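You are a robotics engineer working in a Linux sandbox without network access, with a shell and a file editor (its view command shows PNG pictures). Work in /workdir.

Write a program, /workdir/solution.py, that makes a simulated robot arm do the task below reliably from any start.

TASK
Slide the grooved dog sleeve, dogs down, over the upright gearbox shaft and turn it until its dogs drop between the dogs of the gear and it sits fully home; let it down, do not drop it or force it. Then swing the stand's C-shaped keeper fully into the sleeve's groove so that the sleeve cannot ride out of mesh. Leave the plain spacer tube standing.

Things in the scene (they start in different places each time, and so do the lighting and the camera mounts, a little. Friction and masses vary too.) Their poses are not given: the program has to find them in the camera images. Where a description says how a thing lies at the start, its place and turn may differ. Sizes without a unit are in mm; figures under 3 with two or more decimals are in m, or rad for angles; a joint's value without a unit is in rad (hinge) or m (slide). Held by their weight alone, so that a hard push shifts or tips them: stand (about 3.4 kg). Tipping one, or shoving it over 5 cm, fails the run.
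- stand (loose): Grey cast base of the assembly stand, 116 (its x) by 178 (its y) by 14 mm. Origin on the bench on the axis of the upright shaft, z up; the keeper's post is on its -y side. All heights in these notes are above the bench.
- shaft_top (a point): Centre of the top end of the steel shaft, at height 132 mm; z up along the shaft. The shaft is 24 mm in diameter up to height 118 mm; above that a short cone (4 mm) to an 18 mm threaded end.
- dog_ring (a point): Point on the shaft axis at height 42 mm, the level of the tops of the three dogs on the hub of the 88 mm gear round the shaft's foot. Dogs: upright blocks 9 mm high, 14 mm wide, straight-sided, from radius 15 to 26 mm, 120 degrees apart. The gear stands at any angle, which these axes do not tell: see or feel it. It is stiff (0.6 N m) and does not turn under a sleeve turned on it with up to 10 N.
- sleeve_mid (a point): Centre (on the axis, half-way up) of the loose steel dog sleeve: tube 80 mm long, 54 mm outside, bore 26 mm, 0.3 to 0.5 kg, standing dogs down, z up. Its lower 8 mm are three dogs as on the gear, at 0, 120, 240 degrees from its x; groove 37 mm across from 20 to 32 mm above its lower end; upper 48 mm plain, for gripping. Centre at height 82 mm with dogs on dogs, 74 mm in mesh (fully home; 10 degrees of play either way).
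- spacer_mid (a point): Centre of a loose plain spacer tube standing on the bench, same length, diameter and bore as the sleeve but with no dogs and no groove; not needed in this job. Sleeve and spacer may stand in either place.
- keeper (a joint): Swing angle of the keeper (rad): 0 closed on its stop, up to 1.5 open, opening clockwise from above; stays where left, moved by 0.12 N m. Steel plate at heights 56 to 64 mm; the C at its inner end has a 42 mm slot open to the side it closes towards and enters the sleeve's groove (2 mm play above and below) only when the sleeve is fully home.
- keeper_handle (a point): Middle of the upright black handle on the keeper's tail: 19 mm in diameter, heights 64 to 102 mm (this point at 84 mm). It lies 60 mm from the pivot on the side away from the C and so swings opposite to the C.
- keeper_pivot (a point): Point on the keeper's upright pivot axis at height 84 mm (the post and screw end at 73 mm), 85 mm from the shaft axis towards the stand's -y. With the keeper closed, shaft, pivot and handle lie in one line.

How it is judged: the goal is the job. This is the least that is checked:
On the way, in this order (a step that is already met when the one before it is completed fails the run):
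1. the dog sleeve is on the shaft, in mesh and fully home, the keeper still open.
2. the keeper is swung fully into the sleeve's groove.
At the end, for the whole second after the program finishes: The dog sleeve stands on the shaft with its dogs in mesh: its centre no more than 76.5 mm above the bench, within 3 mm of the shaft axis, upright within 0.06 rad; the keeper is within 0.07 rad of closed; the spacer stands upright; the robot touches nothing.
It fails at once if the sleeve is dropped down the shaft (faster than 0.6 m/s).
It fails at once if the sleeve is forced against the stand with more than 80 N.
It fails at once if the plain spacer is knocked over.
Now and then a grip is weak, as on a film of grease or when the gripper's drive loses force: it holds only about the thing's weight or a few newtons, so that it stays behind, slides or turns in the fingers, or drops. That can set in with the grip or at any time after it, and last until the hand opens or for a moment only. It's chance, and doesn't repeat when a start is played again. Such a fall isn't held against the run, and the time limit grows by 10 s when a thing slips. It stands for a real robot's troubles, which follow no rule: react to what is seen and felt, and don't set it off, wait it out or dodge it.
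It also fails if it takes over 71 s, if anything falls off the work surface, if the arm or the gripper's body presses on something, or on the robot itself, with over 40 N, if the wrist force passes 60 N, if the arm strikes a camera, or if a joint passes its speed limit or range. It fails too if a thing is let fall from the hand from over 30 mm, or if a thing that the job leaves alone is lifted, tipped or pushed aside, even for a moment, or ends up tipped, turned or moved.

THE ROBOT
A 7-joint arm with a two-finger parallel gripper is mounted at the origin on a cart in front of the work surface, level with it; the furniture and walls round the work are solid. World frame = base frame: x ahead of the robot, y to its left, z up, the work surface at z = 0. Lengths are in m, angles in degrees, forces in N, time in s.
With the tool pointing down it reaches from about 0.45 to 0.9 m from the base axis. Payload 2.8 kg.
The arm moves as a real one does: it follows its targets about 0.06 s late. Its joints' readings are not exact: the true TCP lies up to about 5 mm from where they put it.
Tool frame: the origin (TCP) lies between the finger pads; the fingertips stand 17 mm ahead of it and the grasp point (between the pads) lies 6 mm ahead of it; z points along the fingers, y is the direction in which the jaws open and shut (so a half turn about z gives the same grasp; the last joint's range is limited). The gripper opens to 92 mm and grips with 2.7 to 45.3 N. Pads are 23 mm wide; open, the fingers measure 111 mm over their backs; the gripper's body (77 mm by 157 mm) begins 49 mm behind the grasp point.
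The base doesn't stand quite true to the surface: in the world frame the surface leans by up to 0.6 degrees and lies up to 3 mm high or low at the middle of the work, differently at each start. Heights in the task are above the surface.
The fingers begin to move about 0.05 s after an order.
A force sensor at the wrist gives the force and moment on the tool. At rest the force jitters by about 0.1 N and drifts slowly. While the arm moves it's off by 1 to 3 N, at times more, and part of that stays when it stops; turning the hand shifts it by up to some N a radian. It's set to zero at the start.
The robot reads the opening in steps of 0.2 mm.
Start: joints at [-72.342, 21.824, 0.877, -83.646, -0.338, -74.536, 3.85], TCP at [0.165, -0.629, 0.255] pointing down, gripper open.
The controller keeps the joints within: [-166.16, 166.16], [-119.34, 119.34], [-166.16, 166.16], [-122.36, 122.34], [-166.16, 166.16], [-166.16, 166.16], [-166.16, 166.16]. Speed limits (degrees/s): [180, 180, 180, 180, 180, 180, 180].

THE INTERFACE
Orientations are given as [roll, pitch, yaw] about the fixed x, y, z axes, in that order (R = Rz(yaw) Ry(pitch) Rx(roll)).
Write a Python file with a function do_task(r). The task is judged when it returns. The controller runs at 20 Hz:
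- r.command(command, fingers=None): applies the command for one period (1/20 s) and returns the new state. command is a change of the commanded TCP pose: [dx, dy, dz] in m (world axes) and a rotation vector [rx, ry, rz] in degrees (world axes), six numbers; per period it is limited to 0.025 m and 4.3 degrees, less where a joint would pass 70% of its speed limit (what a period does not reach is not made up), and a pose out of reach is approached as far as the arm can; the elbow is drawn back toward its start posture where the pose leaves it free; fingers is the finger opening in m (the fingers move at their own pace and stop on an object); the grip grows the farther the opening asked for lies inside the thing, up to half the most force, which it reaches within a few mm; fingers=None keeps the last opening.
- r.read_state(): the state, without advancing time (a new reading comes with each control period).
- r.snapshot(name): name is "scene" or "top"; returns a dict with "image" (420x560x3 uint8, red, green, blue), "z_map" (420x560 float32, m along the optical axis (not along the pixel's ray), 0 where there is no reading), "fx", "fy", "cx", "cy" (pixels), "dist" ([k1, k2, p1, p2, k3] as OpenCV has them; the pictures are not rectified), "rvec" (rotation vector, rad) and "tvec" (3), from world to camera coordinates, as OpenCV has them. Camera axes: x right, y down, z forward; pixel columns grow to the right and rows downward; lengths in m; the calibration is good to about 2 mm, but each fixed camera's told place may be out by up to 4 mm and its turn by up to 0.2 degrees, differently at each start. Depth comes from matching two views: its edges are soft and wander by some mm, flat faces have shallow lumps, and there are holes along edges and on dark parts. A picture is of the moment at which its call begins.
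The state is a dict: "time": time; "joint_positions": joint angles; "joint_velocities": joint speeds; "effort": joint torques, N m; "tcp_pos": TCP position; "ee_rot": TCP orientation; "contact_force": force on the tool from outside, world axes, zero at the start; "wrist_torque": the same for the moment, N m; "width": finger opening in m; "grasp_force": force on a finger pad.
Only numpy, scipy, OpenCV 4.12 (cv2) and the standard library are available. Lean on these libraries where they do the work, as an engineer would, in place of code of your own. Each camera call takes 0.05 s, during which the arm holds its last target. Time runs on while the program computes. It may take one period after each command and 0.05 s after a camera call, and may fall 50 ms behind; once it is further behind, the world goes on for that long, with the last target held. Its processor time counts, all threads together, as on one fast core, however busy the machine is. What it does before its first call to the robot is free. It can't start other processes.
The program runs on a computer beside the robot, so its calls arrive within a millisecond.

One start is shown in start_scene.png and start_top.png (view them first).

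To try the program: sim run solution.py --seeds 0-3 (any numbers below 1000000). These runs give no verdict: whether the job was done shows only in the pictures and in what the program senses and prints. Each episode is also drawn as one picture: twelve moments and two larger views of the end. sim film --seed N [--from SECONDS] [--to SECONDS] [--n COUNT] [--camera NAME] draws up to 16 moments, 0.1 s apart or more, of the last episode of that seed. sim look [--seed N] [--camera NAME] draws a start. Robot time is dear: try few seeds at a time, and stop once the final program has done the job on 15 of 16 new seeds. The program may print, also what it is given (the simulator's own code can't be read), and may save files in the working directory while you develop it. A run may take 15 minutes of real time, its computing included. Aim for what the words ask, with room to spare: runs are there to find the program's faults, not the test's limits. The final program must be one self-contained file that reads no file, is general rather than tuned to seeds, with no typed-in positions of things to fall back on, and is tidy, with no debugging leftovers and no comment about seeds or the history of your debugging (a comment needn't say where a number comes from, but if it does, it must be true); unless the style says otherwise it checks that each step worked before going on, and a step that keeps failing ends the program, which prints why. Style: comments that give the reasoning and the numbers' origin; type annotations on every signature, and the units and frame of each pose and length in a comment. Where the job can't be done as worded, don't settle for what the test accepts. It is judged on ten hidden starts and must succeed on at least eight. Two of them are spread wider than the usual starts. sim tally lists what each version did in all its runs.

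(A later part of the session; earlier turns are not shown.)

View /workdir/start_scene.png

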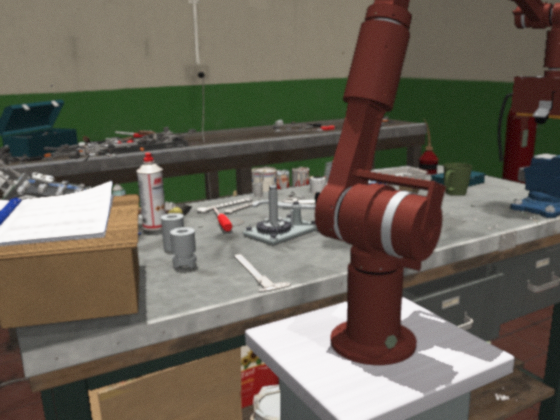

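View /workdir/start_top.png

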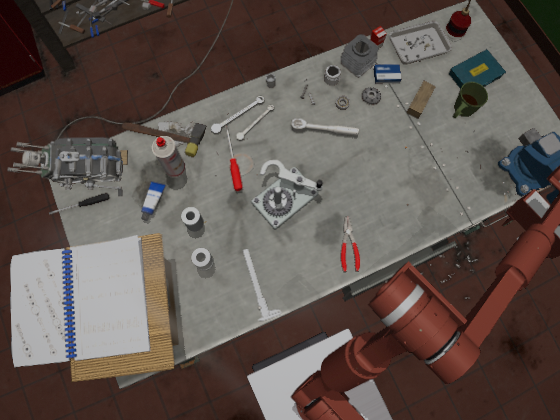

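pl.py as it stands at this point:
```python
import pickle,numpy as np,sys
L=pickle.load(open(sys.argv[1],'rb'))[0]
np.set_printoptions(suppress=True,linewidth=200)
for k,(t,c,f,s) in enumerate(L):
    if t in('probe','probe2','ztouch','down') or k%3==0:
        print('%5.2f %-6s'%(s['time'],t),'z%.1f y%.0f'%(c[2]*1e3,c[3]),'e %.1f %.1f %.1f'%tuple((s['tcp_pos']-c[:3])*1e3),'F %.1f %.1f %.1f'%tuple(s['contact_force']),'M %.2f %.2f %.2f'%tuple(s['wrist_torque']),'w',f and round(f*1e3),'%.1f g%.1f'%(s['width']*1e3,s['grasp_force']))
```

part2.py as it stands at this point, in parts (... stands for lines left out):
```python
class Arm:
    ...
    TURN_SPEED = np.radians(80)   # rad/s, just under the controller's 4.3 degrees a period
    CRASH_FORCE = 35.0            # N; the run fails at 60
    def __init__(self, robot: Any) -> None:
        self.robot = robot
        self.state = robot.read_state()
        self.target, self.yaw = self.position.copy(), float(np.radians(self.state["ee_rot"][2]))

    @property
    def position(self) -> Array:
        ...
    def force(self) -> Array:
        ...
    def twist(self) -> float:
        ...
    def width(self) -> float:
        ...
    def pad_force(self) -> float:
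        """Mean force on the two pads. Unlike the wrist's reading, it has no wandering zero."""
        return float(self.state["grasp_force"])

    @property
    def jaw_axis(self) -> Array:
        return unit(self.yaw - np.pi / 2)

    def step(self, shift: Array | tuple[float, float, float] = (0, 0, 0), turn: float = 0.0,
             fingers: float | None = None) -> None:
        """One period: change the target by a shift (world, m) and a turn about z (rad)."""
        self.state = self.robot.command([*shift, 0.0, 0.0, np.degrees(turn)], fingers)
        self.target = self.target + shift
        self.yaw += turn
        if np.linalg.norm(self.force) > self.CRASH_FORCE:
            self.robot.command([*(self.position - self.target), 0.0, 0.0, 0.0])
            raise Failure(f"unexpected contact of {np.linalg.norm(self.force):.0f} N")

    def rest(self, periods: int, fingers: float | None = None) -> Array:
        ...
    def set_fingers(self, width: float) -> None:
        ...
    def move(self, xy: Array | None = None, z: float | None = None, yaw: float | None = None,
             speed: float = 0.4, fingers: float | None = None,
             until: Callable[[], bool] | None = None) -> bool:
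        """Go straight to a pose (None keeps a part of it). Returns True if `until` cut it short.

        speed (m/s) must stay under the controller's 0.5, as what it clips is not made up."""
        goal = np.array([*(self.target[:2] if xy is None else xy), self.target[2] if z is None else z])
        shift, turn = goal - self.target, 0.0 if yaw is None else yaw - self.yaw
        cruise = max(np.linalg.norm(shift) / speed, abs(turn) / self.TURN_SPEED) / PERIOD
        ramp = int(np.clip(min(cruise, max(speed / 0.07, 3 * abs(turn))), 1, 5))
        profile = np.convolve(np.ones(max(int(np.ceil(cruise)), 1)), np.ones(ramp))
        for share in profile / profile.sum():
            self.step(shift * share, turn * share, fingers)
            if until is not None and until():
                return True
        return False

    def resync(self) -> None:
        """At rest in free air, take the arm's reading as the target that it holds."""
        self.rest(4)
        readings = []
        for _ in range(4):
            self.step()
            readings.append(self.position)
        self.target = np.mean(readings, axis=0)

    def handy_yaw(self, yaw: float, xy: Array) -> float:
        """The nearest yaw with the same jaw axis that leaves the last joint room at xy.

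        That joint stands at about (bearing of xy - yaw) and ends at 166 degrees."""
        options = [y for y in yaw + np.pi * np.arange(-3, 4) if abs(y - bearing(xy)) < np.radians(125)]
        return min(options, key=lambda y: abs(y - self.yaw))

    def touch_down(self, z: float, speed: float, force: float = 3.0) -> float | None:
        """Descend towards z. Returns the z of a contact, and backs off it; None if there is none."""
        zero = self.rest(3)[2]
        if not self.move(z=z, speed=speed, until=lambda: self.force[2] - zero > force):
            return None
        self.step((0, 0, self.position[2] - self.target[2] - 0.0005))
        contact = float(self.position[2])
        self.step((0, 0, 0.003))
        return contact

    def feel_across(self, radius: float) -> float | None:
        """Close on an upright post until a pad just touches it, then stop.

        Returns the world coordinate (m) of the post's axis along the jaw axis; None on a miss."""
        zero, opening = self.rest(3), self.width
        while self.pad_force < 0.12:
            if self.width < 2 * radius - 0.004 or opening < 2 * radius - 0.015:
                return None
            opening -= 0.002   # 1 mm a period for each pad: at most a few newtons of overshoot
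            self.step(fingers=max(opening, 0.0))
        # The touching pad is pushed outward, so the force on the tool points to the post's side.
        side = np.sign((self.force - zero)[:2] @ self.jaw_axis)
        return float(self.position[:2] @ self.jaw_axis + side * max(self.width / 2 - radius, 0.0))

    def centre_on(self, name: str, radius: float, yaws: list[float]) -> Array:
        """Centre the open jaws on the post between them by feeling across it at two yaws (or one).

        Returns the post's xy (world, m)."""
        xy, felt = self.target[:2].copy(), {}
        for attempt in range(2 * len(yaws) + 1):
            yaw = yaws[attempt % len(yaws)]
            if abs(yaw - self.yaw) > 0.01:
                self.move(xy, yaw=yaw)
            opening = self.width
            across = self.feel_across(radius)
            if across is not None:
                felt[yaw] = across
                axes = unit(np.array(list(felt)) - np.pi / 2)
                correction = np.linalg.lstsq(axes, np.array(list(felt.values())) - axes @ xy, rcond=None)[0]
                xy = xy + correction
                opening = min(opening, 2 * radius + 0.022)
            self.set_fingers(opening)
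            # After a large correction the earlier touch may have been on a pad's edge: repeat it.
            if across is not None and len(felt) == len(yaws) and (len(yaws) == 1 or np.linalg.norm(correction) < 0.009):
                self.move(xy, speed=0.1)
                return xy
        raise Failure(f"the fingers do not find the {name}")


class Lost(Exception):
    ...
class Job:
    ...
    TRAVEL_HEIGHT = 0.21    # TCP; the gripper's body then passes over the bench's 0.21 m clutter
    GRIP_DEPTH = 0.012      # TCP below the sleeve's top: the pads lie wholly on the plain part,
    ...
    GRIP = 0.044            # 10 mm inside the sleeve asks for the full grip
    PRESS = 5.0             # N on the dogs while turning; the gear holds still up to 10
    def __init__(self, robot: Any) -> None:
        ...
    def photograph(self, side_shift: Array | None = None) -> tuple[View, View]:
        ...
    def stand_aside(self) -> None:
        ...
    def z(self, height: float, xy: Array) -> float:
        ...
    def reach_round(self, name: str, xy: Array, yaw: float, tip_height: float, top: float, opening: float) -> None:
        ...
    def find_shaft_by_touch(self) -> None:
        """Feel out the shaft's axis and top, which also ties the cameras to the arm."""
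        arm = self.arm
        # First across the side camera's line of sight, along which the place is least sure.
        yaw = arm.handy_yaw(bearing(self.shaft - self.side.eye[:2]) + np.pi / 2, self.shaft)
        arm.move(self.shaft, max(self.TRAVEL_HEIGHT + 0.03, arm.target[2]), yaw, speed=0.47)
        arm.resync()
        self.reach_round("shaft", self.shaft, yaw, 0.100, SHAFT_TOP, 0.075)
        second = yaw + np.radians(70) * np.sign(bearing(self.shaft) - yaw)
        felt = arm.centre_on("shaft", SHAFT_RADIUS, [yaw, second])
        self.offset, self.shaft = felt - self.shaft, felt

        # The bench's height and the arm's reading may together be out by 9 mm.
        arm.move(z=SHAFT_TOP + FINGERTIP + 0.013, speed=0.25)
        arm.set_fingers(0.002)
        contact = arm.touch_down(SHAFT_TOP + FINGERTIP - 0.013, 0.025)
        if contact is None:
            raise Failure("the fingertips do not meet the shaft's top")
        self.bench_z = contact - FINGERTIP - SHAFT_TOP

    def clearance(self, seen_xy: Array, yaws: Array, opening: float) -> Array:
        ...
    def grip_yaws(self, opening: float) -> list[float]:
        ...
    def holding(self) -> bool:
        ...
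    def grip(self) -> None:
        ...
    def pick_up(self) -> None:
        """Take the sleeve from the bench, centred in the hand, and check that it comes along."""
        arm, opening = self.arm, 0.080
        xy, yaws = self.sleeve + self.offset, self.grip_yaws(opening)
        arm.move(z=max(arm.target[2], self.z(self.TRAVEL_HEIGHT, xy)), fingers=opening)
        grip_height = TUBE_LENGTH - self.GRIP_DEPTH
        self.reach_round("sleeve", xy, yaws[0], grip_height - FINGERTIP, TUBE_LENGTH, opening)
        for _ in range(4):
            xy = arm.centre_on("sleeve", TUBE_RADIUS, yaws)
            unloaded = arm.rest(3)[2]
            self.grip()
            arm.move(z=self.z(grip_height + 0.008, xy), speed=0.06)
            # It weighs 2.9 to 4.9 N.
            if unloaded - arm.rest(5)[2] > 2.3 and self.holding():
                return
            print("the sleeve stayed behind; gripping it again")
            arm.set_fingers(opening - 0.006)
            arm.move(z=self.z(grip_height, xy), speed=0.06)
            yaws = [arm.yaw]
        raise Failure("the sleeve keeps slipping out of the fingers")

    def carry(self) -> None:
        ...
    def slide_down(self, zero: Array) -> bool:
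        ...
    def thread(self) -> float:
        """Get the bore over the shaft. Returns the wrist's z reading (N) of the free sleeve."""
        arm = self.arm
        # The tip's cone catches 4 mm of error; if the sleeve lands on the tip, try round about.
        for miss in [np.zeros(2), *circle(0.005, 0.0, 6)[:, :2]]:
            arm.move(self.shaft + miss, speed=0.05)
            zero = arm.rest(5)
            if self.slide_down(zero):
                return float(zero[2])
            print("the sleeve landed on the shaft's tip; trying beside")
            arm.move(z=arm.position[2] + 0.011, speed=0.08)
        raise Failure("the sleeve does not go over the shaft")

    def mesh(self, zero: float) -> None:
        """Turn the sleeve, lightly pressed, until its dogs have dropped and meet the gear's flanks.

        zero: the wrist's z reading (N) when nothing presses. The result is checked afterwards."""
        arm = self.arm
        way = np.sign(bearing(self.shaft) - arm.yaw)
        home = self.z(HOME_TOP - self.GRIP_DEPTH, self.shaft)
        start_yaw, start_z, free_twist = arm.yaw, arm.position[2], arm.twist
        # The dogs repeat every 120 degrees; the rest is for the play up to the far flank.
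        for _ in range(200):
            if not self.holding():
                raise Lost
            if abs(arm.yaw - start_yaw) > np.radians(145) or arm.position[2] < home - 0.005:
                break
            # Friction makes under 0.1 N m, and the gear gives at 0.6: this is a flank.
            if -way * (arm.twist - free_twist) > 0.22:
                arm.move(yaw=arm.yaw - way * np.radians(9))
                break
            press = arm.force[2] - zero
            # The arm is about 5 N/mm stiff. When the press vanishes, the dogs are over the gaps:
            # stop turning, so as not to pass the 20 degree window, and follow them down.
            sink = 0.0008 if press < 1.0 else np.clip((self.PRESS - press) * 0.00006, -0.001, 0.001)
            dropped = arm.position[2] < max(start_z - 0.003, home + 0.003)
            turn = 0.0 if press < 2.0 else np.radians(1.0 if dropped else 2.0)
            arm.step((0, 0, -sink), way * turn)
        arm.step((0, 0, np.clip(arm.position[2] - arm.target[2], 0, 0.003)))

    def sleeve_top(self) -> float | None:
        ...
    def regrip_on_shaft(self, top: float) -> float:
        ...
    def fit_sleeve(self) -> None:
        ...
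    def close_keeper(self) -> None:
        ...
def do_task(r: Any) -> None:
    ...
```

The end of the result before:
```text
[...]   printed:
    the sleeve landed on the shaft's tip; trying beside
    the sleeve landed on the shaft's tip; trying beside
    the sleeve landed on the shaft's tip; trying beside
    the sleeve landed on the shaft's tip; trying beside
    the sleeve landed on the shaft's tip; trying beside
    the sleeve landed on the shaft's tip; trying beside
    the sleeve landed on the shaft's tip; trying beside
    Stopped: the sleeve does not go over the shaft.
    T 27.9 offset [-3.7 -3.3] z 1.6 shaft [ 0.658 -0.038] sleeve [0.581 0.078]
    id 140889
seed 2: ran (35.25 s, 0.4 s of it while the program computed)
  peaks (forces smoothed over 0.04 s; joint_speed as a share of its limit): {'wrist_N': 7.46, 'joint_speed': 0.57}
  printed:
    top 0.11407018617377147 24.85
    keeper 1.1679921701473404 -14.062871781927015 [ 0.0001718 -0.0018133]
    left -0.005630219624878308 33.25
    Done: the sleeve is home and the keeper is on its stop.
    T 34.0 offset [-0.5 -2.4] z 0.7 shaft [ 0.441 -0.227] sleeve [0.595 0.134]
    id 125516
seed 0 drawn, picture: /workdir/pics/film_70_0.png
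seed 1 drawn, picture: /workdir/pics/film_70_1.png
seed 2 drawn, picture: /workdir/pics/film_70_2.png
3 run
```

```bash
cd /workdir; cat > pl.py <<'E'
import pickle,numpy as np,sys
L=pickle.load(open('logs/%s.pk'%sys.argv[1],'rb'))[0];a,b=map(float,sys.argv[2:4]);n=int(sys.argv[4]) if len(sys.argv)>4 else 1
for k,(t,c,f,s) in enumerate(L):
    if a<=s['time']<=b and k%n==0:
        print('%5.2f %-8s'%(s['time'],t[:8]),'%.1f %.1f %.1f y%.0f'%(*(c[:3]*1e3),c[3]),'e %.1f %.1f %.1f'%tuple((s['tcp_pos']-c[:3])*1e3),'F %.1f %.1f %.1f'%tuple(s['contact_force']),'Mz %.2f'%s['wrist_torque'][2],'w %.1f g%.1f'%(s['width']*1e3,s['grasp_force']))
E
python3 pl.py 140889 12.5 19.5 2; echo; python3 pl.py 127074 15.5 24 2
```

View /workdir/pics/film_70_0.png

View /workdir/pics/film_70_1.png

```text
12.59 reach_ro 600.5 42.5 212.4 y-43 e 12.0 -15.7 -2.4 F 1.8 1.6 0.2 Mz 0.01 w 79.7 g0.0
12.69 reach_ro 584.3 65.1 212.4 y-43 e 6.2 -3.3 -1.9 F -1.0 3.9 0.9 Mz 0.03 w 80.0 g0.0
12.79 reach_ro 577.3 74.7 212.4 y-42 e 2.2 2.4 -1.5 F -0.0 1.8 0.4 Mz 0.02 w 80.0 g0.0
12.89 reach_ro 577.3 74.7 201.5 y-42 e 1.2 6.6 6.1 F 1.3 1.7 1.1 Mz 0.03 w 80.0 g0.0
12.99 reach_ro 577.3 74.7 176.3 y-42 e 2.8 5.5 14.2 F 1.6 0.3 1.7 Mz 0.02 w 80.0 g0.0
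13.09 reach_ro 577.3 74.7 147.4 y-42 e 2.3 5.1 14.2 F 0.8 2.7 0.1 Mz 0.03 w 80.0 g0.0
13.19 reach_ro 577.3 74.7 122.2 y-42 e 1.9 4.9 10.8 F 0.9 1.9 -0.4 Mz 0.02 w 80.0 g0.0
13.29 reach_ro 577.3 74.7 111.4 y-42 e 1.2 4.3 3.2 F 1.2 1.9 -1.1 Mz 0.02 w 80.0 g0.0
13.39 reach_ro 577.3 74.7 111.4 y-42 e 1.5 3.2 -0.6 F 1.2 1.5 0.0 Mz 0.02 w 80.0 g0.0
13.49 reach_ro 577.3 74.7 107.9 y-42 e 1.4 2.2 2.6 F 0.7 1.1 1.1 Mz 0.02 w 80.0 g0.0
13.59 reach_ro 577.3 74.7 101.1 y-42 e 2.1 2.8 3.8 F 0.7 0.8 -0.1 Mz 0.03 w 80.0 g0.0
13.69 reach_ro 577.3 74.7 94.3 y-42 e 2.3 3.7 3.3 F 1.1 1.0 -0.3 Mz 0.02 w 80.0 g0.0
13.79 reach_ro 577.3 74.7 87.4 y-42 e 1.8 4.3 2.8 F 1.2 1.1 -0.0 Mz 0.02 w 80.0 g0.0
13.89 reach_ro 577.3 74.7 80.6 y-42 e 1.5 4.9 2.6 F 1.0 0.7 -0.1 Mz 0.02 w 80.0 g0.0
13.99 reach_ro 577.3 74.7 73.8 y-42 e 1.3 5.6 2.5 F 1.3 1.2 0.2 Mz 0.03 w 80.0 g0.0
14.09 pick_up  577.3 74.7 70.4 y-42 e 0.9 5.3 -0.4 F 1.0 1.5 -0.6 Mz 0.02 w 80.0 g0.0
14.19 pick_up  577.3 74.7 70.4 y-42 e 0.8 4.5 -1.0 F 1.2 1.2 0.5 Mz 0.02 w 80.0 g0.0
14.29 pick_up  577.3 74.7 70.4 y-42 e 0.8 4.2 -1.0 F 1.1 1.5 0.2 Mz 0.03 w 78.6 g0.0
14.39 pick_up  577.3 74.7 70.4 y-42 e 0.6 4.0 -1.0 F 0.9 1.3 0.1 Mz 0.02 w 75.0 g0.0
14.49 pick_up  577.3 74.7 70.4 y-42 e 0.4 3.8 -1.2 F 0.9 1.4 0.0 Mz 0.03 w 71.0 g0.0
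14.59 pick_up  577.3 74.7 70.4 y-42 e 0.3 3.8 -1.3 F 0.9 1.5 -0.1 Mz 0.03 w 67.0 g0.0
14.69 pick_up  577.3 74.7 70.4 y-42 e 0.8 3.9 -1.0 F 1.0 1.3 -0.0 Mz 0.01 w 62.9 g0.0
14.79 pick_up  577.3 74.7 70.4 y-42 e 1.2 4.2 -0.8 F 1.3 1.5 -0.1 Mz 0.04 w 59.1 g0.2
14.89 pick_up  577.3 74.7 70.4 y-42 e 1.2 4.2 -0.7 F 1.0 1.2 0.0 Mz 0.04 w 62.7 g0.0
14.99 pick_up  577.3 74.7 70.4 y-42 e 1.2 3.9 -0.6 F 0.9 1.4 0.1 Mz 0.03 w 74.1 g0.0
15.09 pick_up  577.5 74.9 70.4 y-45 e 1.2 3.7 -0.6 F 0.9 0.9 0.4 Mz 0.03 w 75.7 g0.0
15.19 pick_up  577.8 75.3 70.4 y-50 e 1.2 3.0 -0.6 F 0.6 0.8 -0.6 Mz 0.03 w 75.9 g0.0
15.29 pick_up  578.3 75.8 70.4 y-58 e 1.3 1.9 -0.6 F 0.2 1.1 -0.3 Mz 0.03 w 75.9 g0.0
15.39 pick_up  578.8 76.3 70.4 y-66 e 1.3 1.4 -0.6 F 0.9 0.2 0.4 Mz -0.00 w 75.9 g0.0
15.49 pick_up  579.3 76.9 70.4 y-73 e 1.3 1.7 -0.6 F 0.2 0.0 0.1 Mz 0.01 w 75.9 g0.0
15.59 pick_up  579.7 77.4 70.4 y-81 e 1.3 2.1 -0.6 F -0.5 0.1 -0.2 Mz -0.00 w 75.9 g0.0
15.69 pick_up  580.2 77.9 70.4 y-89 e 1.2 2.6 -0.6 F -0.5 -0.0 -0.7 Mz -0.00 w 75.9 g0.0
15.79 pick_up  580.7 78.5 70.4 y-97 e 1.1 3.2 -0.6 F -0.6 -0.1 -0.4 Mz -0.03 w 75.9 g0.0
15.89 pick_up  581.2 79.0 70.4 y-105 e 1.0 3.8 -0.6 F -1.0 -0.5 -0.5 Mz -0.03 w 75.9 g0.0
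15.99 pick_up  581.5 79.4 70.4 y-110 e 1.1 4.2 -0.7 F -1.3 -0.8 0.0 Mz -0.02 w 75.9 g0.0
16.09 pick_up  581.7 79.6 70.4 y-112 e 1.2 4.3 -0.7 F -1.7 -0.9 -0.2 Mz -0.01 w 75.9 g0.0
16.19 pick_up  581.7 79.6 70.4 y-112 e 1.2 4.1 -0.7 F -1.6 -0.6 0.0 Mz -0.02 w 75.9 g0.0
16.29 pick_up  581.7 79.6 70.4 y-112 e 1.5 4.1 -1.1 F -1.4 -0.3 0.1 Mz -0.02 w 75.9 g0.0
16.39 pick_up  581.7 79.6 70.4 y-112 e 1.9 4.5 -1.2 F -1.4 -0.4 -0.0 Mz -0.02 w 72.8 g0.0
16.49 pick_up  581.7 79.6 70.4 y-112 e 2.2 4.5 -0.9 F -1.6 -0.4 0.1 Mz -0.01 w 69.0 g0.0
16.59 pick_up  581.7 79.6 70.4 y-112 e 2.2 4.1 -0.7 F -1.0 -0.4 -0.4 Mz -0.00 w 65.0 g0.2
16.69 pick_up  581.7 79.6 70.4 y-112 e 1.7 3.7 -0.6 F -1.5 -0.5 0.2 Mz -0.02 w 73.9 g0.0
16.79 pick_up  587.2 74.6 70.4 y-112 e -3.9 6.9 -0.6 F -3.6 -0.1 0.3 Mz -0.02 w 75.7 g0.0
16.89 pick_up  587.2 74.6 70.4 y-112 e 1.3 1.1 0.3 F 0.5 -2.1 -0.2 Mz -0.02 w 75.9 g0.0
16.99 grip     587.2 74.6 70.4 y-112 e 0.9 1.9 -0.1 F -1.7 -0.5 0.4 Mz 0.00 w 75.9 g0.0
17.09 grip     587.2 74.6 70.4 y-112 e 0.9 3.5 -0.4 F -1.4 -0.5 0.0 Mz -0.01 w 61.2 g0.0
17.19 grip     587.2 74.6 70.4 y-112 e 1.0 5.1 -0.7 F -1.4 -0.0 -0.3 Mz -0.01 w 55.8 g0.0
17.29 grip     587.2 74.6 70.4 y-112 e 0.9 5.4 -0.8 F -1.6 -0.1 2.8 Mz 0.00 w 54.2 g22.7
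17.39 pick_up  587.2 74.6 73.0 y-112 e 1.0 5.4 -3.3 F -1.5 -0.4 -3.9 Mz 0.00 w 54.2 g22.6
17.49 pick_up  587.2 74.6 78.3 y-112 e 1.2 4.9 -5.3 F -0.5 -0.5 -4.0 Mz -0.02 w 54.2 g22.6
17.59 pick_up  587.2 74.6 78.3 y-112 e -0.6 4.0 -2.4 F -1.5 -0.2 -3.9 Mz -0.01 w 54.2 g22.6
17.69 pick_up  587.2 74.6 78.3 y-112 e 0.1 3.9 -1.9 F -1.4 -0.0 -4.2 Mz -0.02 w 54.2 g22.6
17.79 carry    587.2 74.6 81.9 y-112 e 1.2 4.0 -4.5 F -0.8 -0.2 -5.3 Mz -0.01 w 54.2 g22.6
17.89 carry    587.2 74.6 100.1 y-112 e -0.8 3.3 -12.3 F -1.0 0.4 -5.5 Mz -0.02 w 54.2 g22.6
17.99 carry    587.2 74.6 129.1 y-112 e -1.0 2.4 -15.7 F -1.5 -0.5 -4.3 Mz -0.01 w 54.2 g22.6
18.09 carry    587.2 74.6 158.2 y-112 e 0.9 2.2 -14.5 F -0.4 -1.0 -3.9 Mz -0.02 w 54.2 g22.6
18.19 carry    587.2 74.6 187.3 y-112 e 1.5 2.5 -14.1 F -0.8 -0.1 -3.1 Mz -0.02 w 54.2 g22.6
18.29 carry    587.2 74.6 212.7 y-112 e 1.4 3.0 -11.0 F -1.2 -0.3 -3.1 Mz -0.01 w 54.2 g22.6
18.39 carry    587.2 74.6 223.6 y-112 e 1.8 4.1 -3.1 F -0.8 -0.0 -2.2 Mz 0.00 w 54.2 g22.6
18.49 carry    593.8 64.0 223.6 y-112 e -3.9 11.4 1.2 F -5.3 1.8 -2.0 Mz -0.03 w 54.2 g22.6
18.59 carry    609.4 39.3 223.6 y-112 e -8.1 18.9 1.0 F -3.2 1.8 -4.1 Mz -0.02 w 54.2 g22.6
18.69 carry    627.2 11.1 223.6 y-112 e -7.9 19.5 0.7 F -1.2 -1.1 -3.2 Mz -0.01 w 54.2 g22.6
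18.79 carry    645.0 -17.1 223.6 y-112 e -7.0 18.2 0.5 F -2.1 0.5 -3.1 Mz -0.02 w 54.2 g22.6
18.89 carry    656.1 -34.7 223.6 y-112 e -2.9 6.4 0.4 F -0.2 -3.1 -3.2 Mz -0.03 w 54.2 g22.6
18.99 thread   658.3 -38.3 223.6 y-112 e 0.2 -5.6 0.6 F -0.5 -3.0 -4.1 Mz -0.01 w 54.2 g22.6
19.09 thread   658.3 -38.3 223.6 y-112 e 0.7 2.4 -0.4 F -1.4 1.4 -4.4 Mz -0.02 w 54.2 g22.6
19.19 thread   658.3 -38.3 223.6 y-112 e 1.9 8.6 -0.9 F -1.6 -0.0 -5.1 Mz -0.02 w 54.2 g22.6
19.29 slide_do 658.3 -38.3 221.8 y-112 e 2.1 7.2 0.9 F -1.2 -0.5 -4.8 Mz -0.00 w 54.2 g22.6
19.39 slide_do 658.3 -38.3 217.9 y-112 e 2.9 6.4 3.4 F -1.1 -1.0 -3.9 Mz -0.02 w 54.2 g22.6
19.49 slide_do 658.3 -38.3 214.1 y-112 e 2.5 5.7 3.0 F -1.6 -0.5 -3.8 Mz -0.01 w 54.2 g22.6

15.52 carry    526.7 64.8 161.7 y17 e 0.3 -0.3 -14.4 F -5.2 -3.2 -3.3 Mz 0.05 w 54.2 g22.6
15.62 carry    526.7 64.8 190.6 y17 e 0.2 0.3 -14.2 F -2.9 -3.1 -3.0 Mz 0.04 w 54.2 g22.6
15.72 carry    526.7 64.8 216.0 y17 e 0.3 0.2 -11.1 F -4.3 -3.1 -1.5 Mz 0.05 w 54.2 g22.6
15.82 carry    526.7 64.8 226.8 y17 e 1.0 0.3 -3.3 F -4.2 -3.0 -1.7 Mz 0.05 w 54.2 g22.6
15.92 carry    526.6 51.8 226.8 y17 e 0.5 9.8 0.1 F -4.4 -0.3 -4.3 Mz 0.04 w 54.2 g22.6
16.02 carry    526.4 21.5 226.8 y17 e 1.3 19.3 0.3 F -5.2 -1.4 -3.8 Mz 0.03 w 54.2 g22.6
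16.12 carry    526.1 -13.1 226.8 y17 e 1.1 18.3 0.7 F -3.5 -3.2 -2.9 Mz 0.05 w 54.2 g22.6
16.22 carry    525.8 -47.8 226.8 y17 e -0.2 17.2 0.3 F -4.4 -3.6 -3.9 Mz 0.04 w 54.2 g22.6
16.32 carry    525.6 -82.5 226.8 y17 e -0.1 17.3 0.3 F -3.9 -2.8 -3.4 Mz 0.04 w 54.2 g22.6
16.42 carry    525.3 -117.1 226.8 y17 e -0.1 17.4 0.3 F -5.5 -4.2 -2.9 Mz 0.04 w 54.2 g22.6
16.52 carry    525.1 -147.5 226.8 y17 e -0.2 13.2 0.3 F -4.3 -2.3 -3.0 Mz 0.04 w 54.2 g22.6
16.62 carry    525.0 -160.5 226.8 y17 e -2.8 -1.8 0.6 F -5.2 -7.2 -3.7 Mz 0.05 w 54.2 g22.6
16.72 thread   525.0 -160.5 226.8 y17 e -2.1 -3.7 0.1 F -5.2 -3.9 -3.8 Mz 0.03 w 54.2 g22.6
16.82 thread   525.0 -160.5 226.8 y17 e 0.6 2.6 -0.3 F -3.3 -1.7 -3.2 Mz 0.05 w 54.2 g22.6
16.92 thread   525.0 -160.5 226.8 y17 e 0.8 2.9 -0.4 F -4.5 -3.3 -3.3 Mz 0.06 w 54.2 g22.6
17.02 slide_do 525.0 -160.5 222.9 y17 e 1.4 2.1 2.6 F -4.7 -3.2 -2.7 Mz 0.03 w 54.2 g22.6
17.12 slide_do 525.0 -160.5 219.1 y17 e 2.3 1.2 2.7 F -4.4 -2.8 -2.7 Mz 0.03 w 54.2 g22.6
17.22 slide_do 525.0 -160.5 215.2 y17 e 1.4 0.8 1.9 F -4.5 -3.2 -3.6 Mz 0.04 w 54.2 g22.6
17.32 slide_do 525.0 -160.5 211.3 y17 e 0.9 0.4 1.4 F -4.7 -3.1 -3.4 Mz 0.04 w 54.2 g22.6
17.42 slide_do 525.0 -160.5 207.3 y17 e 0.6 0.2 1.2 F -4.7 -3.1 -3.9 Mz 0.07 w 54.2 g22.6
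17.52 slide_do 525.0 -160.5 203.3 y17 e 0.4 0.1 1.1 F -4.4 -2.7 -4.0 Mz 0.06 w 54.2 g22.6
17.62 slide_do 525.0 -160.5 199.3 y17 e 0.3 0.1 1.0 F -4.4 -2.7 -3.6 Mz 0.05 w 54.2 g22.6
17.72 slide_do 525.0 -160.5 195.3 y17 e 0.3 0.1 1.0 F -5.1 -2.6 -3.4 Mz 0.04 w 54.2 g22.6
17.82 slide_do 525.0 -160.5 191.3 y17 e 0.3 0.1 1.0 F -4.5 -3.1 -3.3 Mz 0.04 w 54.2 g22.6
17.92 slide_do 525.0 -160.5 187.3 y17 e 0.3 0.1 0.9 F -4.3 -2.6 -3.4 Mz 0.04 w 54.2 g22.6
18.02 slide_do 525.0 -160.5 183.3 y17 e 0.2 0.1 0.9 F -4.8 -2.9 -3.6 Mz 0.05 w 54.2 g22.6
18.12 slide_do 525.0 -160.5 179.3 y17 e 0.3 0.1 0.9 F -4.4 -2.9 -3.5 Mz 0.04 w 54.2 g22.6
18.22 slide_do 525.0 -160.5 175.3 y17 e 0.2 0.1 0.9 F -4.9 -3.6 -3.4 Mz 0.05 w 54.2 g22.6
18.32 slide_do 525.0 -160.5 168.4 y17 e 0.4 -0.0 2.5 F -4.3 -3.1 -3.1 Mz 0.04 w 54.2 g22.6
18.42 slide_do 525.0 -160.5 161.7 y17 e 0.2 -0.1 2.1 F -4.9 -2.9 -3.1 Mz 0.04 w 54.2 g22.6
18.52 slide_do 525.0 -160.5 154.8 y17 e 0.2 -0.2 2.2 F -4.8 -3.2 -3.4 Mz 0.04 w 54.2 g22.6
18.62 slide_do 525.0 -160.5 147.9 y17 e 0.2 -0.0 2.1 F -4.8 -2.5 -3.4 Mz 0.03 w 54.2 g22.6
18.72 slide_do 525.0 -160.5 140.9 y17 e 0.2 0.0 2.2 F -4.4 -3.0 -3.3 Mz 0.05 w 54.2 g22.6
18.82 slide_do 525.0 -160.5 134.0 y17 e 0.2 0.1 2.2 F -4.6 -2.2 -3.3 Mz 0.05 w 54.2 g22.6
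18.92 slide_do 525.0 -160.5 127.0 y17 e 0.3 0.1 2.2 F -4.1 -2.9 -3.3 Mz 0.05 w 54.2 g22.6
19.02 slide_do 525.0 -160.5 125.0 y17 e -0.2 0.2 -0.4 F -4.7 -3.2 -3.8 Mz 0.04 w 54.2 g22.6
19.12 slide_do 525.0 -160.5 123.0 y17 e 0.4 0.1 0.0 F -4.5 -3.0 -3.0 Mz 0.04 w 54.2 g22.6
19.22 slide_do 525.0 -160.5 121.1 y17 e 0.4 0.1 0.1 F -4.7 -2.8 -3.0 Mz 0.04 w 54.2 g22.6
19.32 slide_do 525.0 -160.5 119.1 y17 e 0.3 0.2 0.2 F -4.7 -3.2 -3.5 Mz 0.04 w 54.2 g22.6
19.42 slide_do 525.0 -160.5 117.1 y17 e 0.3 0.2 0.1 F -4.5 -3.0 -3.5 Mz 0.05 w 54.2 g22.6
19.52 slide_do 525.0 -160.5 115.1 y17 e 0.3 0.2 0.1 F -4.4 -3.0 -3.1 Mz 0.04 w 54.2 g22.6
19.62 slide_do 525.0 -160.5 113.1 y17 e 0.4 0.2 0.6 F -4.2 -2.3 1.1 Mz 0.05 w 54.2 g22.6
19.72 slide_do 525.0 -160.5 113.0 y17 e 0.4 0.2 0.6 F -4.6 -2.5 3.9 Mz 0.04 w 54.2 g22.6
19.82 slide_do 525.0 -160.5 113.4 y17 e 0.4 0.2 0.2 F -4.9 -2.5 4.5 Mz 0.05 w 54.2 g22.6
19.92 mesh     525.0 -160.5 113.9 y15 e 0.5 0.2 -0.3 F -4.5 -3.0 4.1 Mz 0.07 w 54.2 g22.6
20.02 mesh     525.0 -160.5 114.2 y11 e 0.5 0.1 -0.6 F -4.5 -2.4 4.7 Mz 0.08 w 54.2 g22.6
20.12 mesh     525.0 -160.5 114.5 y7 e 0.4 -0.0 -1.0 F -4.1 -2.6 4.0 Mz 0.07 w 54.2 g22.6
20.22 mesh     525.0 -160.5 114.7 y3 e 0.4 -0.1 -1.5 F -4.5 -2.5 2.6 Mz 0.05 w 54.2 g22.6
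20.32 mesh     525.0 -160.5 114.8 y-1 e 0.1 -0.1 -2.0 F -3.0 -2.1 -0.4 Mz 0.04 w 54.2 g22.6
20.42 mesh     525.0 -160.5 113.9 y-3 e -0.7 0.3 -2.5 F -2.1 -2.3 -3.0 Mz 0.01 w 54.2 g22.6
20.52 mesh     525.0 -160.5 112.3 y-3 e -0.7 0.3 -1.9 F -2.9 -2.3 -3.1 Mz 0.03 w 54.2 g22.6
20.62 mesh     525.0 -160.5 110.7 y-3 e -0.6 0.1 -1.2 F -3.9 -1.6 -3.6 Mz 0.04 w 54.2 g22.6
20.72 mesh     525.0 -160.5 109.1 y-3 e 0.2 -0.0 -0.4 F -4.0 -1.8 -3.6 Mz 0.04 w 54.2 g22.6
20.82 mesh     525.0 -160.5 107.5 y-3 e 0.9 0.3 0.1 F -4.3 -1.7 -3.2 Mz 0.02 w 54.2 g22.6
20.92 mesh     525.0 -160.5 105.9 y-3 e 0.8 0.4 0.1 F -4.4 -1.8 -3.7 Mz 0.03 w 54.2 g22.6
21.02 mesh     525.0 -160.5 105.0 y-4 e 0.8 0.4 0.7 F -4.1 -1.1 2.4 Mz 0.09 w 54.2 g22.6
21.12 mesh     525.0 -160.5 105.1 y-6 e 0.8 0.3 0.5 F -3.5 -1.1 3.5 Mz 0.05 w 54.2 g22.7
21.22 mesh     525.0 -160.5 105.4 y-8 e 0.5 0.1 0.2 F -3.3 -1.6 4.1 Mz 0.05 w 54.2 g22.7
21.32 mesh     525.0 -160.5 105.6 y-10 e 0.1 -0.1 -0.0 F -4.0 -0.9 3.8 Mz 0.06 w 54.2 g22.7
21.42 mesh     525.0 -160.5 105.9 y-12 e -0.3 -0.2 -0.3 F -3.6 -0.9 3.7 Mz 0.05 w 54.2 g22.7
21.52 mesh     525.0 -160.5 106.1 y-14 e -0.6 -0.2 -0.5 F -3.9 -1.3 2.9 Mz 0.04 w 54.2 g22.7
21.62 mesh     525.0 -160.5 106.2 y-16 e -0.8 -0.1 -0.6 F -3.5 -0.9 2.6 Mz 0.05 w 54.2 g22.7
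21.72 mesh     525.0 -160.5 106.3 y-18 e -0.8 -0.0 -0.7 F -3.4 -0.9 2.6 Mz 0.05 w 54.2 g22.7
21.82 mesh     525.0 -160.5 106.4 y-20 e -0.7 0.1 -0.8 F -2.9 -0.5 2.4 Mz 0.05 w 54.2 g22.7
21.92 mesh     525.0 -160.5 106.5 y-22 e -0.7 0.1 -0.9 F -3.3 -0.4 2.7 Mz 0.06 w 54.2 g22.7
22.02 mesh     525.0 -160.5 106.6 y-24 e -0.6 0.3 -1.0 F -3.1 -0.1 1.8 Mz 0.08 w 54.2 g22.7
22.12 mesh     525.0 -160.5 106.7 y-26 e -0.3 0.3 -1.0 F -2.9 -0.5 1.8 Mz 0.31 w 54.2 g22.7
22.22 mesh     525.0 -160.5 106.7 y-22 e -0.3 0.2 -1.1 F -3.2 -0.3 4.9 Mz 0.03 w 54.2 g22.7
22.32 mesh     525.0 -160.5 106.7 y-17 e 0.7 -0.2 -1.0 F -3.1 -0.2 2.7 Mz 0.03 w 54.2 g22.7
22.42 sleeve_t 525.0 -160.5 106.7 y-17 e 1.0 -0.3 -1.0 F -3.5 -0.7 2.8 Mz 0.01 w 54.2 g22.7
22.52 sleeve_t 525.0 -160.5 106.7 y-17 e 0.8 -0.1 -1.8 F -3.6 -0.6 0.1 Mz 0.03 w 67.4 g0.0
22.62 sleeve_t 525.0 -160.5 111.1 y-17 e 0.2 0.2 -5.6 F -3.6 -1.2 -0.6 Mz 0.02 w 71.5 g0.0
22.72 sleeve_t 525.0 -160.5 128.7 y-17 e -3.4 0.9 -11.9 F -3.8 -1.1 -0.2 Mz 0.03 w 71.9 g0.0
22.82 sleeve_t 525.0 -160.5 146.4 y-17 e -1.8 0.5 -11.0 F -3.2 -0.5 -0.2 Mz 0.03 w 71.9 g0.0
22.92 sleeve_t 525.0 -160.5 150.8 y-17 e -0.3 0.2 -2.0 F -3.5 -0.9 1.9 Mz 0.04 w 71.9 g0.0
23.02 sleeve_t 525.0 -160.5 150.8 y-17 e -0.5 0.4 -1.2 F -3.7 -1.0 0.0 Mz 0.02 w 66.5 g0.0
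23.12 sleeve_t 525.0 -160.5 150.8 y-17 e -0.4 0.3 -1.3 F -3.5 -1.1 0.2 Mz 0.02 w 44.1 g0.0
23.22 sleeve_t 525.0 -160.5 150.8 y-17 e -0.2 0.3 -1.3 F -3.5 -1.0 0.2 Mz 0.02 w 35.2 g0.0
23.32 sleeve_t 525.0 -160.5 150.8 y-17 e -0.2 0.2 -1.4 F -3.5 -1.0 0.1 Mz 0.03 w 34.0 g0.0
23.42 sleeve_t 525.0 -160.5 149.6 y-17 e -0.0 0.2 -0.2 F -3.6 -0.9 0.1 Mz 0.02 w 34.0 g0.0
23.52 sleeve_t 525.0 -160.5 147.2 y-17 e 1.3 -0.1 2.1 F -3.7 -0.5 -0.0 Mz 0.02 w 34.0 g0.0
23.62 sleeve_t 525.0 -160.5 144.7 y-17 e 1.8 -0.2 2.9 F -3.4 -1.1 -0.0 Mz 0.03 w 34.0 g0.0
23.72 sleeve_t 525.0 -160.5 142.3 y-17 e 1.3 -0.1 2.1 F -3.8 -1.0 0.5 Mz 0.03 w 34.0 g0.0
23.82 sleeve_t 525.0 -160.5 139.8 y-17 e 0.8 0.0 1.4 F -3.0 -1.0 0.0 Mz 0.03 w 34.0 g0.0
23.92 sleeve_t 525.0 -160.5 137.4 y-17 e 0.6 0.1 0.9 F -3.3 -1.2 -0.1 Mz 0.02 w 34.0 g0.0
```

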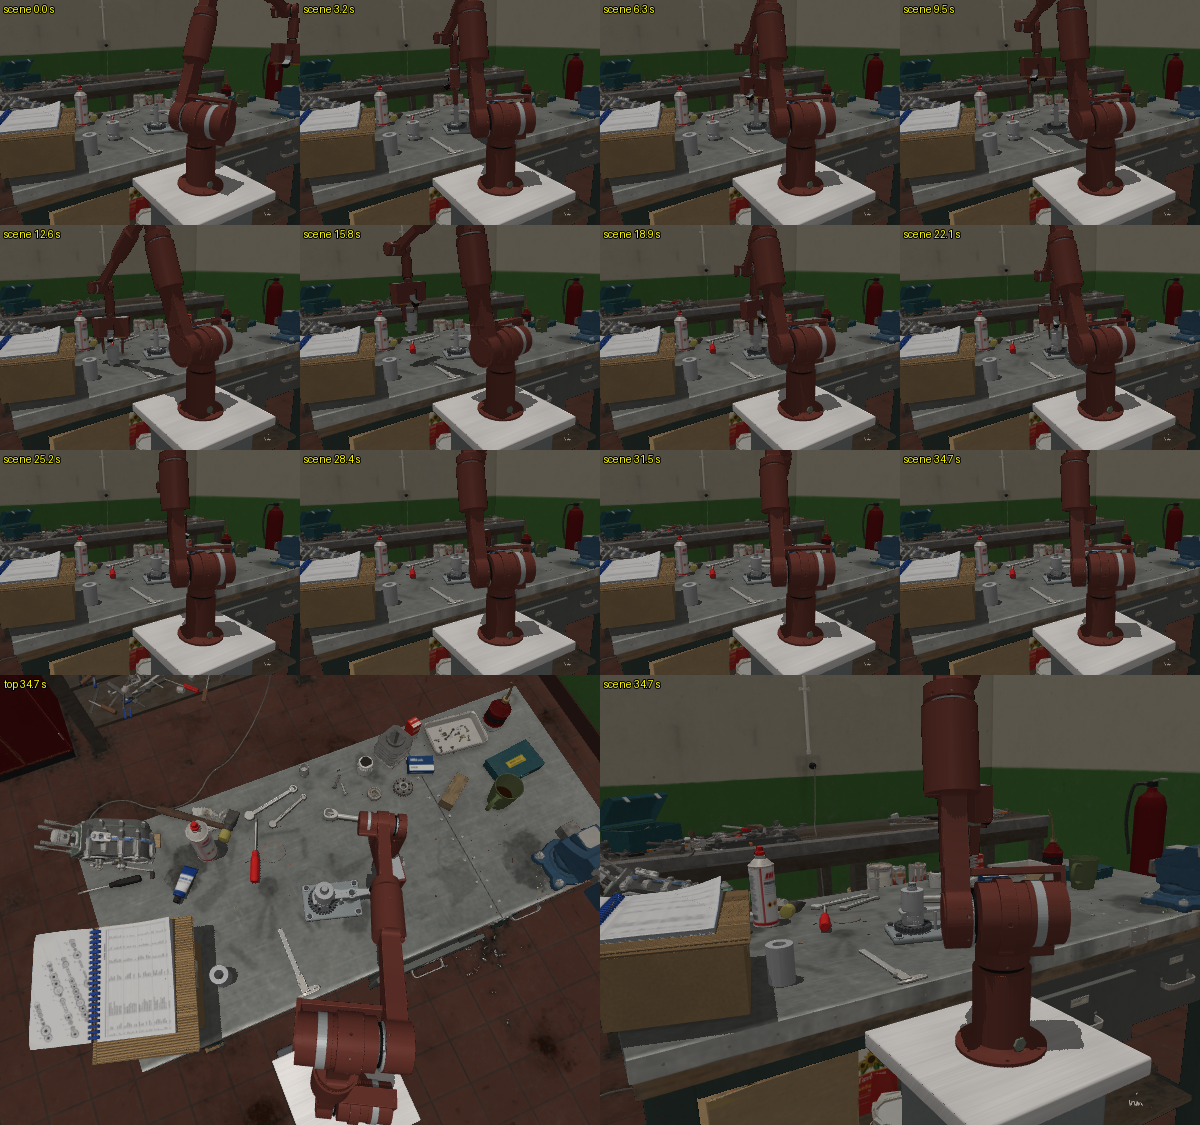

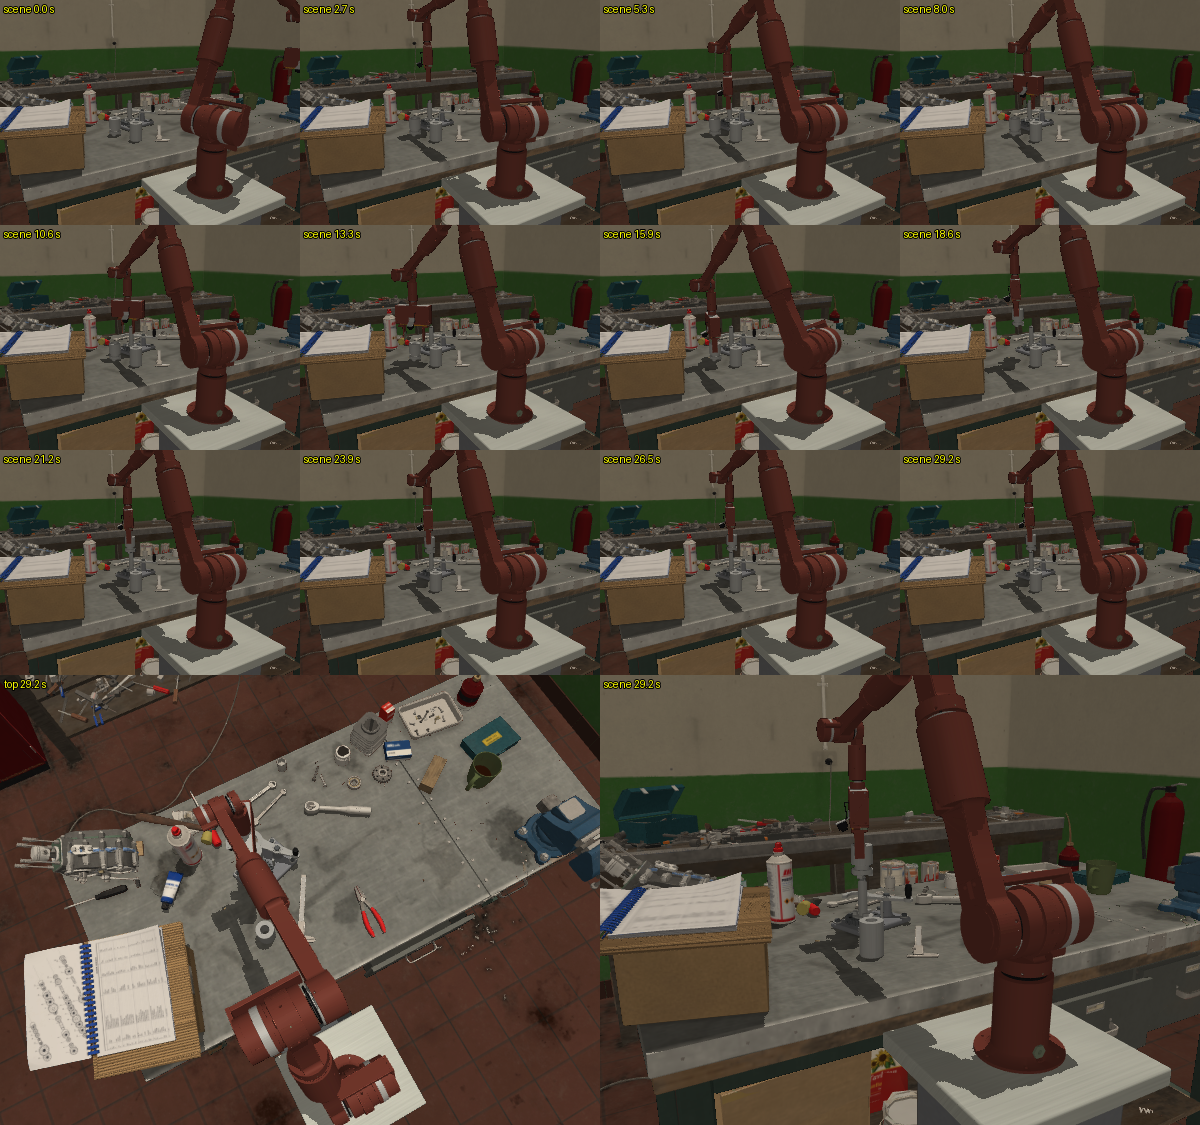

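```bash
cd /workdir; cat > ed.py <<'E'
def sub(f,*pairs):
    s=open(f).read()
    for a,b in pairs:
        assert s.count(a)==1,(s.count(a),a)
        s=s.replace(a,b)
    open(f,'w').write(s)
def between(f,a,b,new):
    s=open(f).read();i=s.index(a);j=s.index(b,i);open(f,'w').write(s[:i]+new+s[j:])
E
python3 - <<'E'
from ed import *
f='part2.py'
sub(f,('''"ee_rot"][2]))
''','''"ee_rot"][2]))
        self.strays: list[Array] = []   # reading less target (m), noted while the arm is calm
'''),
('''        ramp = int(np.clip(min(cruise, max(speed / 0.07, 3 * abs(turn))), 1, 5))
        profile = np.convolve(np.ones(max(int(np.ceil(cruise)), 1)), np.ones(ramp))
''','''        # The arm is springy and rings after a jolt, so fast moves start and end softly.
        ramp = int(np.clip(max(speed / 0.035, 4 * abs(turn)), 1, 10)) if cruise > 0.1 else 1
        profile = np.convolve(np.ones(max(int(np.ceil(cruise)), 1)), np.hanning(ramp + 2)[1:-1])
'''),
("        arm.resync()\n",""),
('''                self.move(xy, speed=0.1)
''','''                self.resync()
                self.move(xy, speed=0.06)
'''),
("*circle(0.005, 0.0, 6)[:, :2]]","*circle(0.005, 0.0, 6)[:, :2], *circle(0.010, 0.0, 9)[:, :2]]"),
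("* 0.00006, -0.001","* 0.00009, -0.001"),
("unloaded = arm.rest(3)[2]","unloaded = arm.rest(4)[2]"),
)
between(f,"    def resync","    def handy_yaw",'''    def resync(self) -> None:
        """Correct the book-keeping of the target, which began from a reading up to 3 mm off."""
        stray = np.median(self.strays, axis=0)
        self.target = self.target + stray
        self.strays = [s - stray for s in self.strays]

''')
between(f,"        zero, opening = self.rest(3)","    def centre_on",'''        self.rest(3)
        opening, free = self.width, [self.side_load()]
        while self.pad_force < 0.15:
            if self.width < 2 * radius - 0.004 or opening < 2 * radius - 0.015:
                return None
            self.strays.append(self.position - self.target)
            free.append(self.side_load())
            opening -= 0.002   # 1 mm a period for each pad: at most a few newtons of overshoot
            self.step(fingers=max(opening, 0.0))
        touching = []
        for _ in range(2):
            self.step()
            touching.append(self.side_load())
        # The touching pad is pushed outward, so the load on the tool points to the post's side.
        side = np.sign(np.mean(touching) - np.median(free[-5:]))
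        return float(self.position[:2] @ self.jaw_axis + side * max(self.width / 2 - radius, 0.0))

''')
sub(f,('''    def step(self''','''    def side_load(self) -> float:
        """Force (N) on the fingers along the jaw axis, averaged from the wrist's force and its
        moment, whose lever to the pads was measured as 0.15 m."""
        moment = self.state["wrist_torque"]
        return float((self.force[:2] + np.array([-moment[1], moment[0]]) / 0.15) @ self.jaw_axis / 2)

    def step(self'''))
E
cat part1.py part2.py devtail.py > dev.py; sim run dev.py --seeds 1-8 | grep -v -e drawn -e printed
```

```text
seed 1: ran (41.58 s, 0.33 s of it while the program computed)
  peaks (forces smoothed over 0.04 s; joint_speed as a share of its limit): {'wrist_N': 8.02, 'joint_speed': 0.43}
    top 0.11397820470819216 28.625
    keeper 1.1107868474046907 14.947685494376302 [ 0.00349813 -0.00222181]
    Stopped: the keeper's stop is not felt.
    T 40.3 offset [ 8.6 -5.5] z 1.7 shaft [ 0.671 -0.041] sleeve [0.581 0.078]
    id 140889
seed 2: ran (39.73 s, 0.23 s of it while the program computed)
  peaks (forces smoothed over 0.04 s; joint_speed as a share of its limit): {'wrist_N': 8.93, 'joint_speed': 0.57}
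    top 0.1140904539128164 27.6333
    keeper 1.1675193536782902 -14.461185873616202 [ 0.00228426 -0.001154  ]
    left -0.022736783144674977 37.5833
    Done: the sleeve is home and the keeper is on its stop.
    T 38.4 offset [-0.6 -2.2] z 0.6 shaft [ 0.441 -0.227] sleeve [0.595 0.134]
    id 125516
seed 3: ran (39.74 s, 0.19 s of it while the program computed)
  peaks (forces smoothed over 0.04 s; joint_speed as a share of its limit): {'wrist_N': 9.02, 'joint_speed': 0.54}
    top 0.1141905771236175 27.2917
    keeper 1.313843213250737 2.901196746382567 [ 0.00220087 -0.00293298]
    Stopped: the keeper's stop is not felt.
    T 38.4 offset [1.5 3.1] z -1.4 shaft [ 0.422 -0.121] sleeve [ 0.593 -0.038]
    id 116396
seed 4: ran (41.42 s, 0.32 s of it while the program computed)
  peaks (forces smoothed over 0.04 s; joint_speed as a share of its limit): {'wrist_N': 8.72, 'joint_speed': 0.47}
    top 0.11392515347348638 29.1167
    keeper 1.3896710382648494 -14.571897348578574 [ 0.00185178 -0.00266495]
    left -0.015066541733422145 39.2667
    Done: the sleeve is home and the keeper is on its stop.
    T 40.1 offset [ 9.6 -1.2] z 5.4 shaft [ 0.597 -0.134] sleeve [0.668 0.171]
    id 136396
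seed 5: ran (42.38 s, 0.28 s of it while the program computed)
  peaks (forces smoothed over 0.04 s; joint_speed as a share of its limit): {'wrist_N': 8.01, 'joint_speed': 0.59}
    top 0.11397432609402698 29.775
    keeper 1.3712494524502408 -7.387427615723411 [ 0.00102096 -0.00248496]
    Stopped: the keeper's stop is not felt.
    T 41.1 offset [ 4.9 -1. ] z 1.3 shaft [ 0.466 -0.108] sleeve [0.542 0.002]
    id 117919
seed 6: ran (40.98 s, 0.28 s of it while the program computed)
  peaks (forces smoothed over 0.04 s; joint_speed as a share of its limit): {'wrist_N': 6.65, 'joint_speed': 0.49}
    top 0.11397872313545356 27.975
    keeper 1.3138996377225143 -4.474518906988479 [-0.00095324  0.00135896]
    Stopped: the keeper's stop is not felt.
    T 39.7 offset [ 2.8 -0. ] z 4.7 shaft [ 0.548 -0.129] sleeve [0.551 0.037]
    id 80677
seed 7: ran (38.87 s, 0.27 s of it while the program computed)
  peaks (forces smoothed over 0.04 s; joint_speed as a share of its limit): {'wrist_N': 8.46, 'joint_speed': 0.55}
    top 0.11409893857003926 27.0667
    keeper 1.2180322734100515 -9.481964238808715 [ 0.00116585 -0.00255627]
    left -0.006024181426335318 36.7167
    Done: the sleeve is home and the keeper is on its stop.
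    T 37.6 offset [ 1.4 -2.7] z 2.6 shaft [ 0.459 -0.213] sleeve [0.577 0.033]
    id 158887
seed 8: ran (41.3 s, 0.25 s of it while the program computed)
  peaks (forces smoothed over 0.04 s; joint_speed as a share of its limit): {'wrist_N': 8.34, 'joint_speed': 0.52}
    top 0.11388453429113692 29.2
    keeper 1.34974751415931 10.000349937419458 [ 0.00469695 -0.00432916]
    Stopped: the keeper's stop is not felt.
    T 40.0 offset [3.1 1.8] z 2.3 shaft [ 0.477 -0.18 ] sleeve [0.482 0.056]
    id 133696
8 run
```

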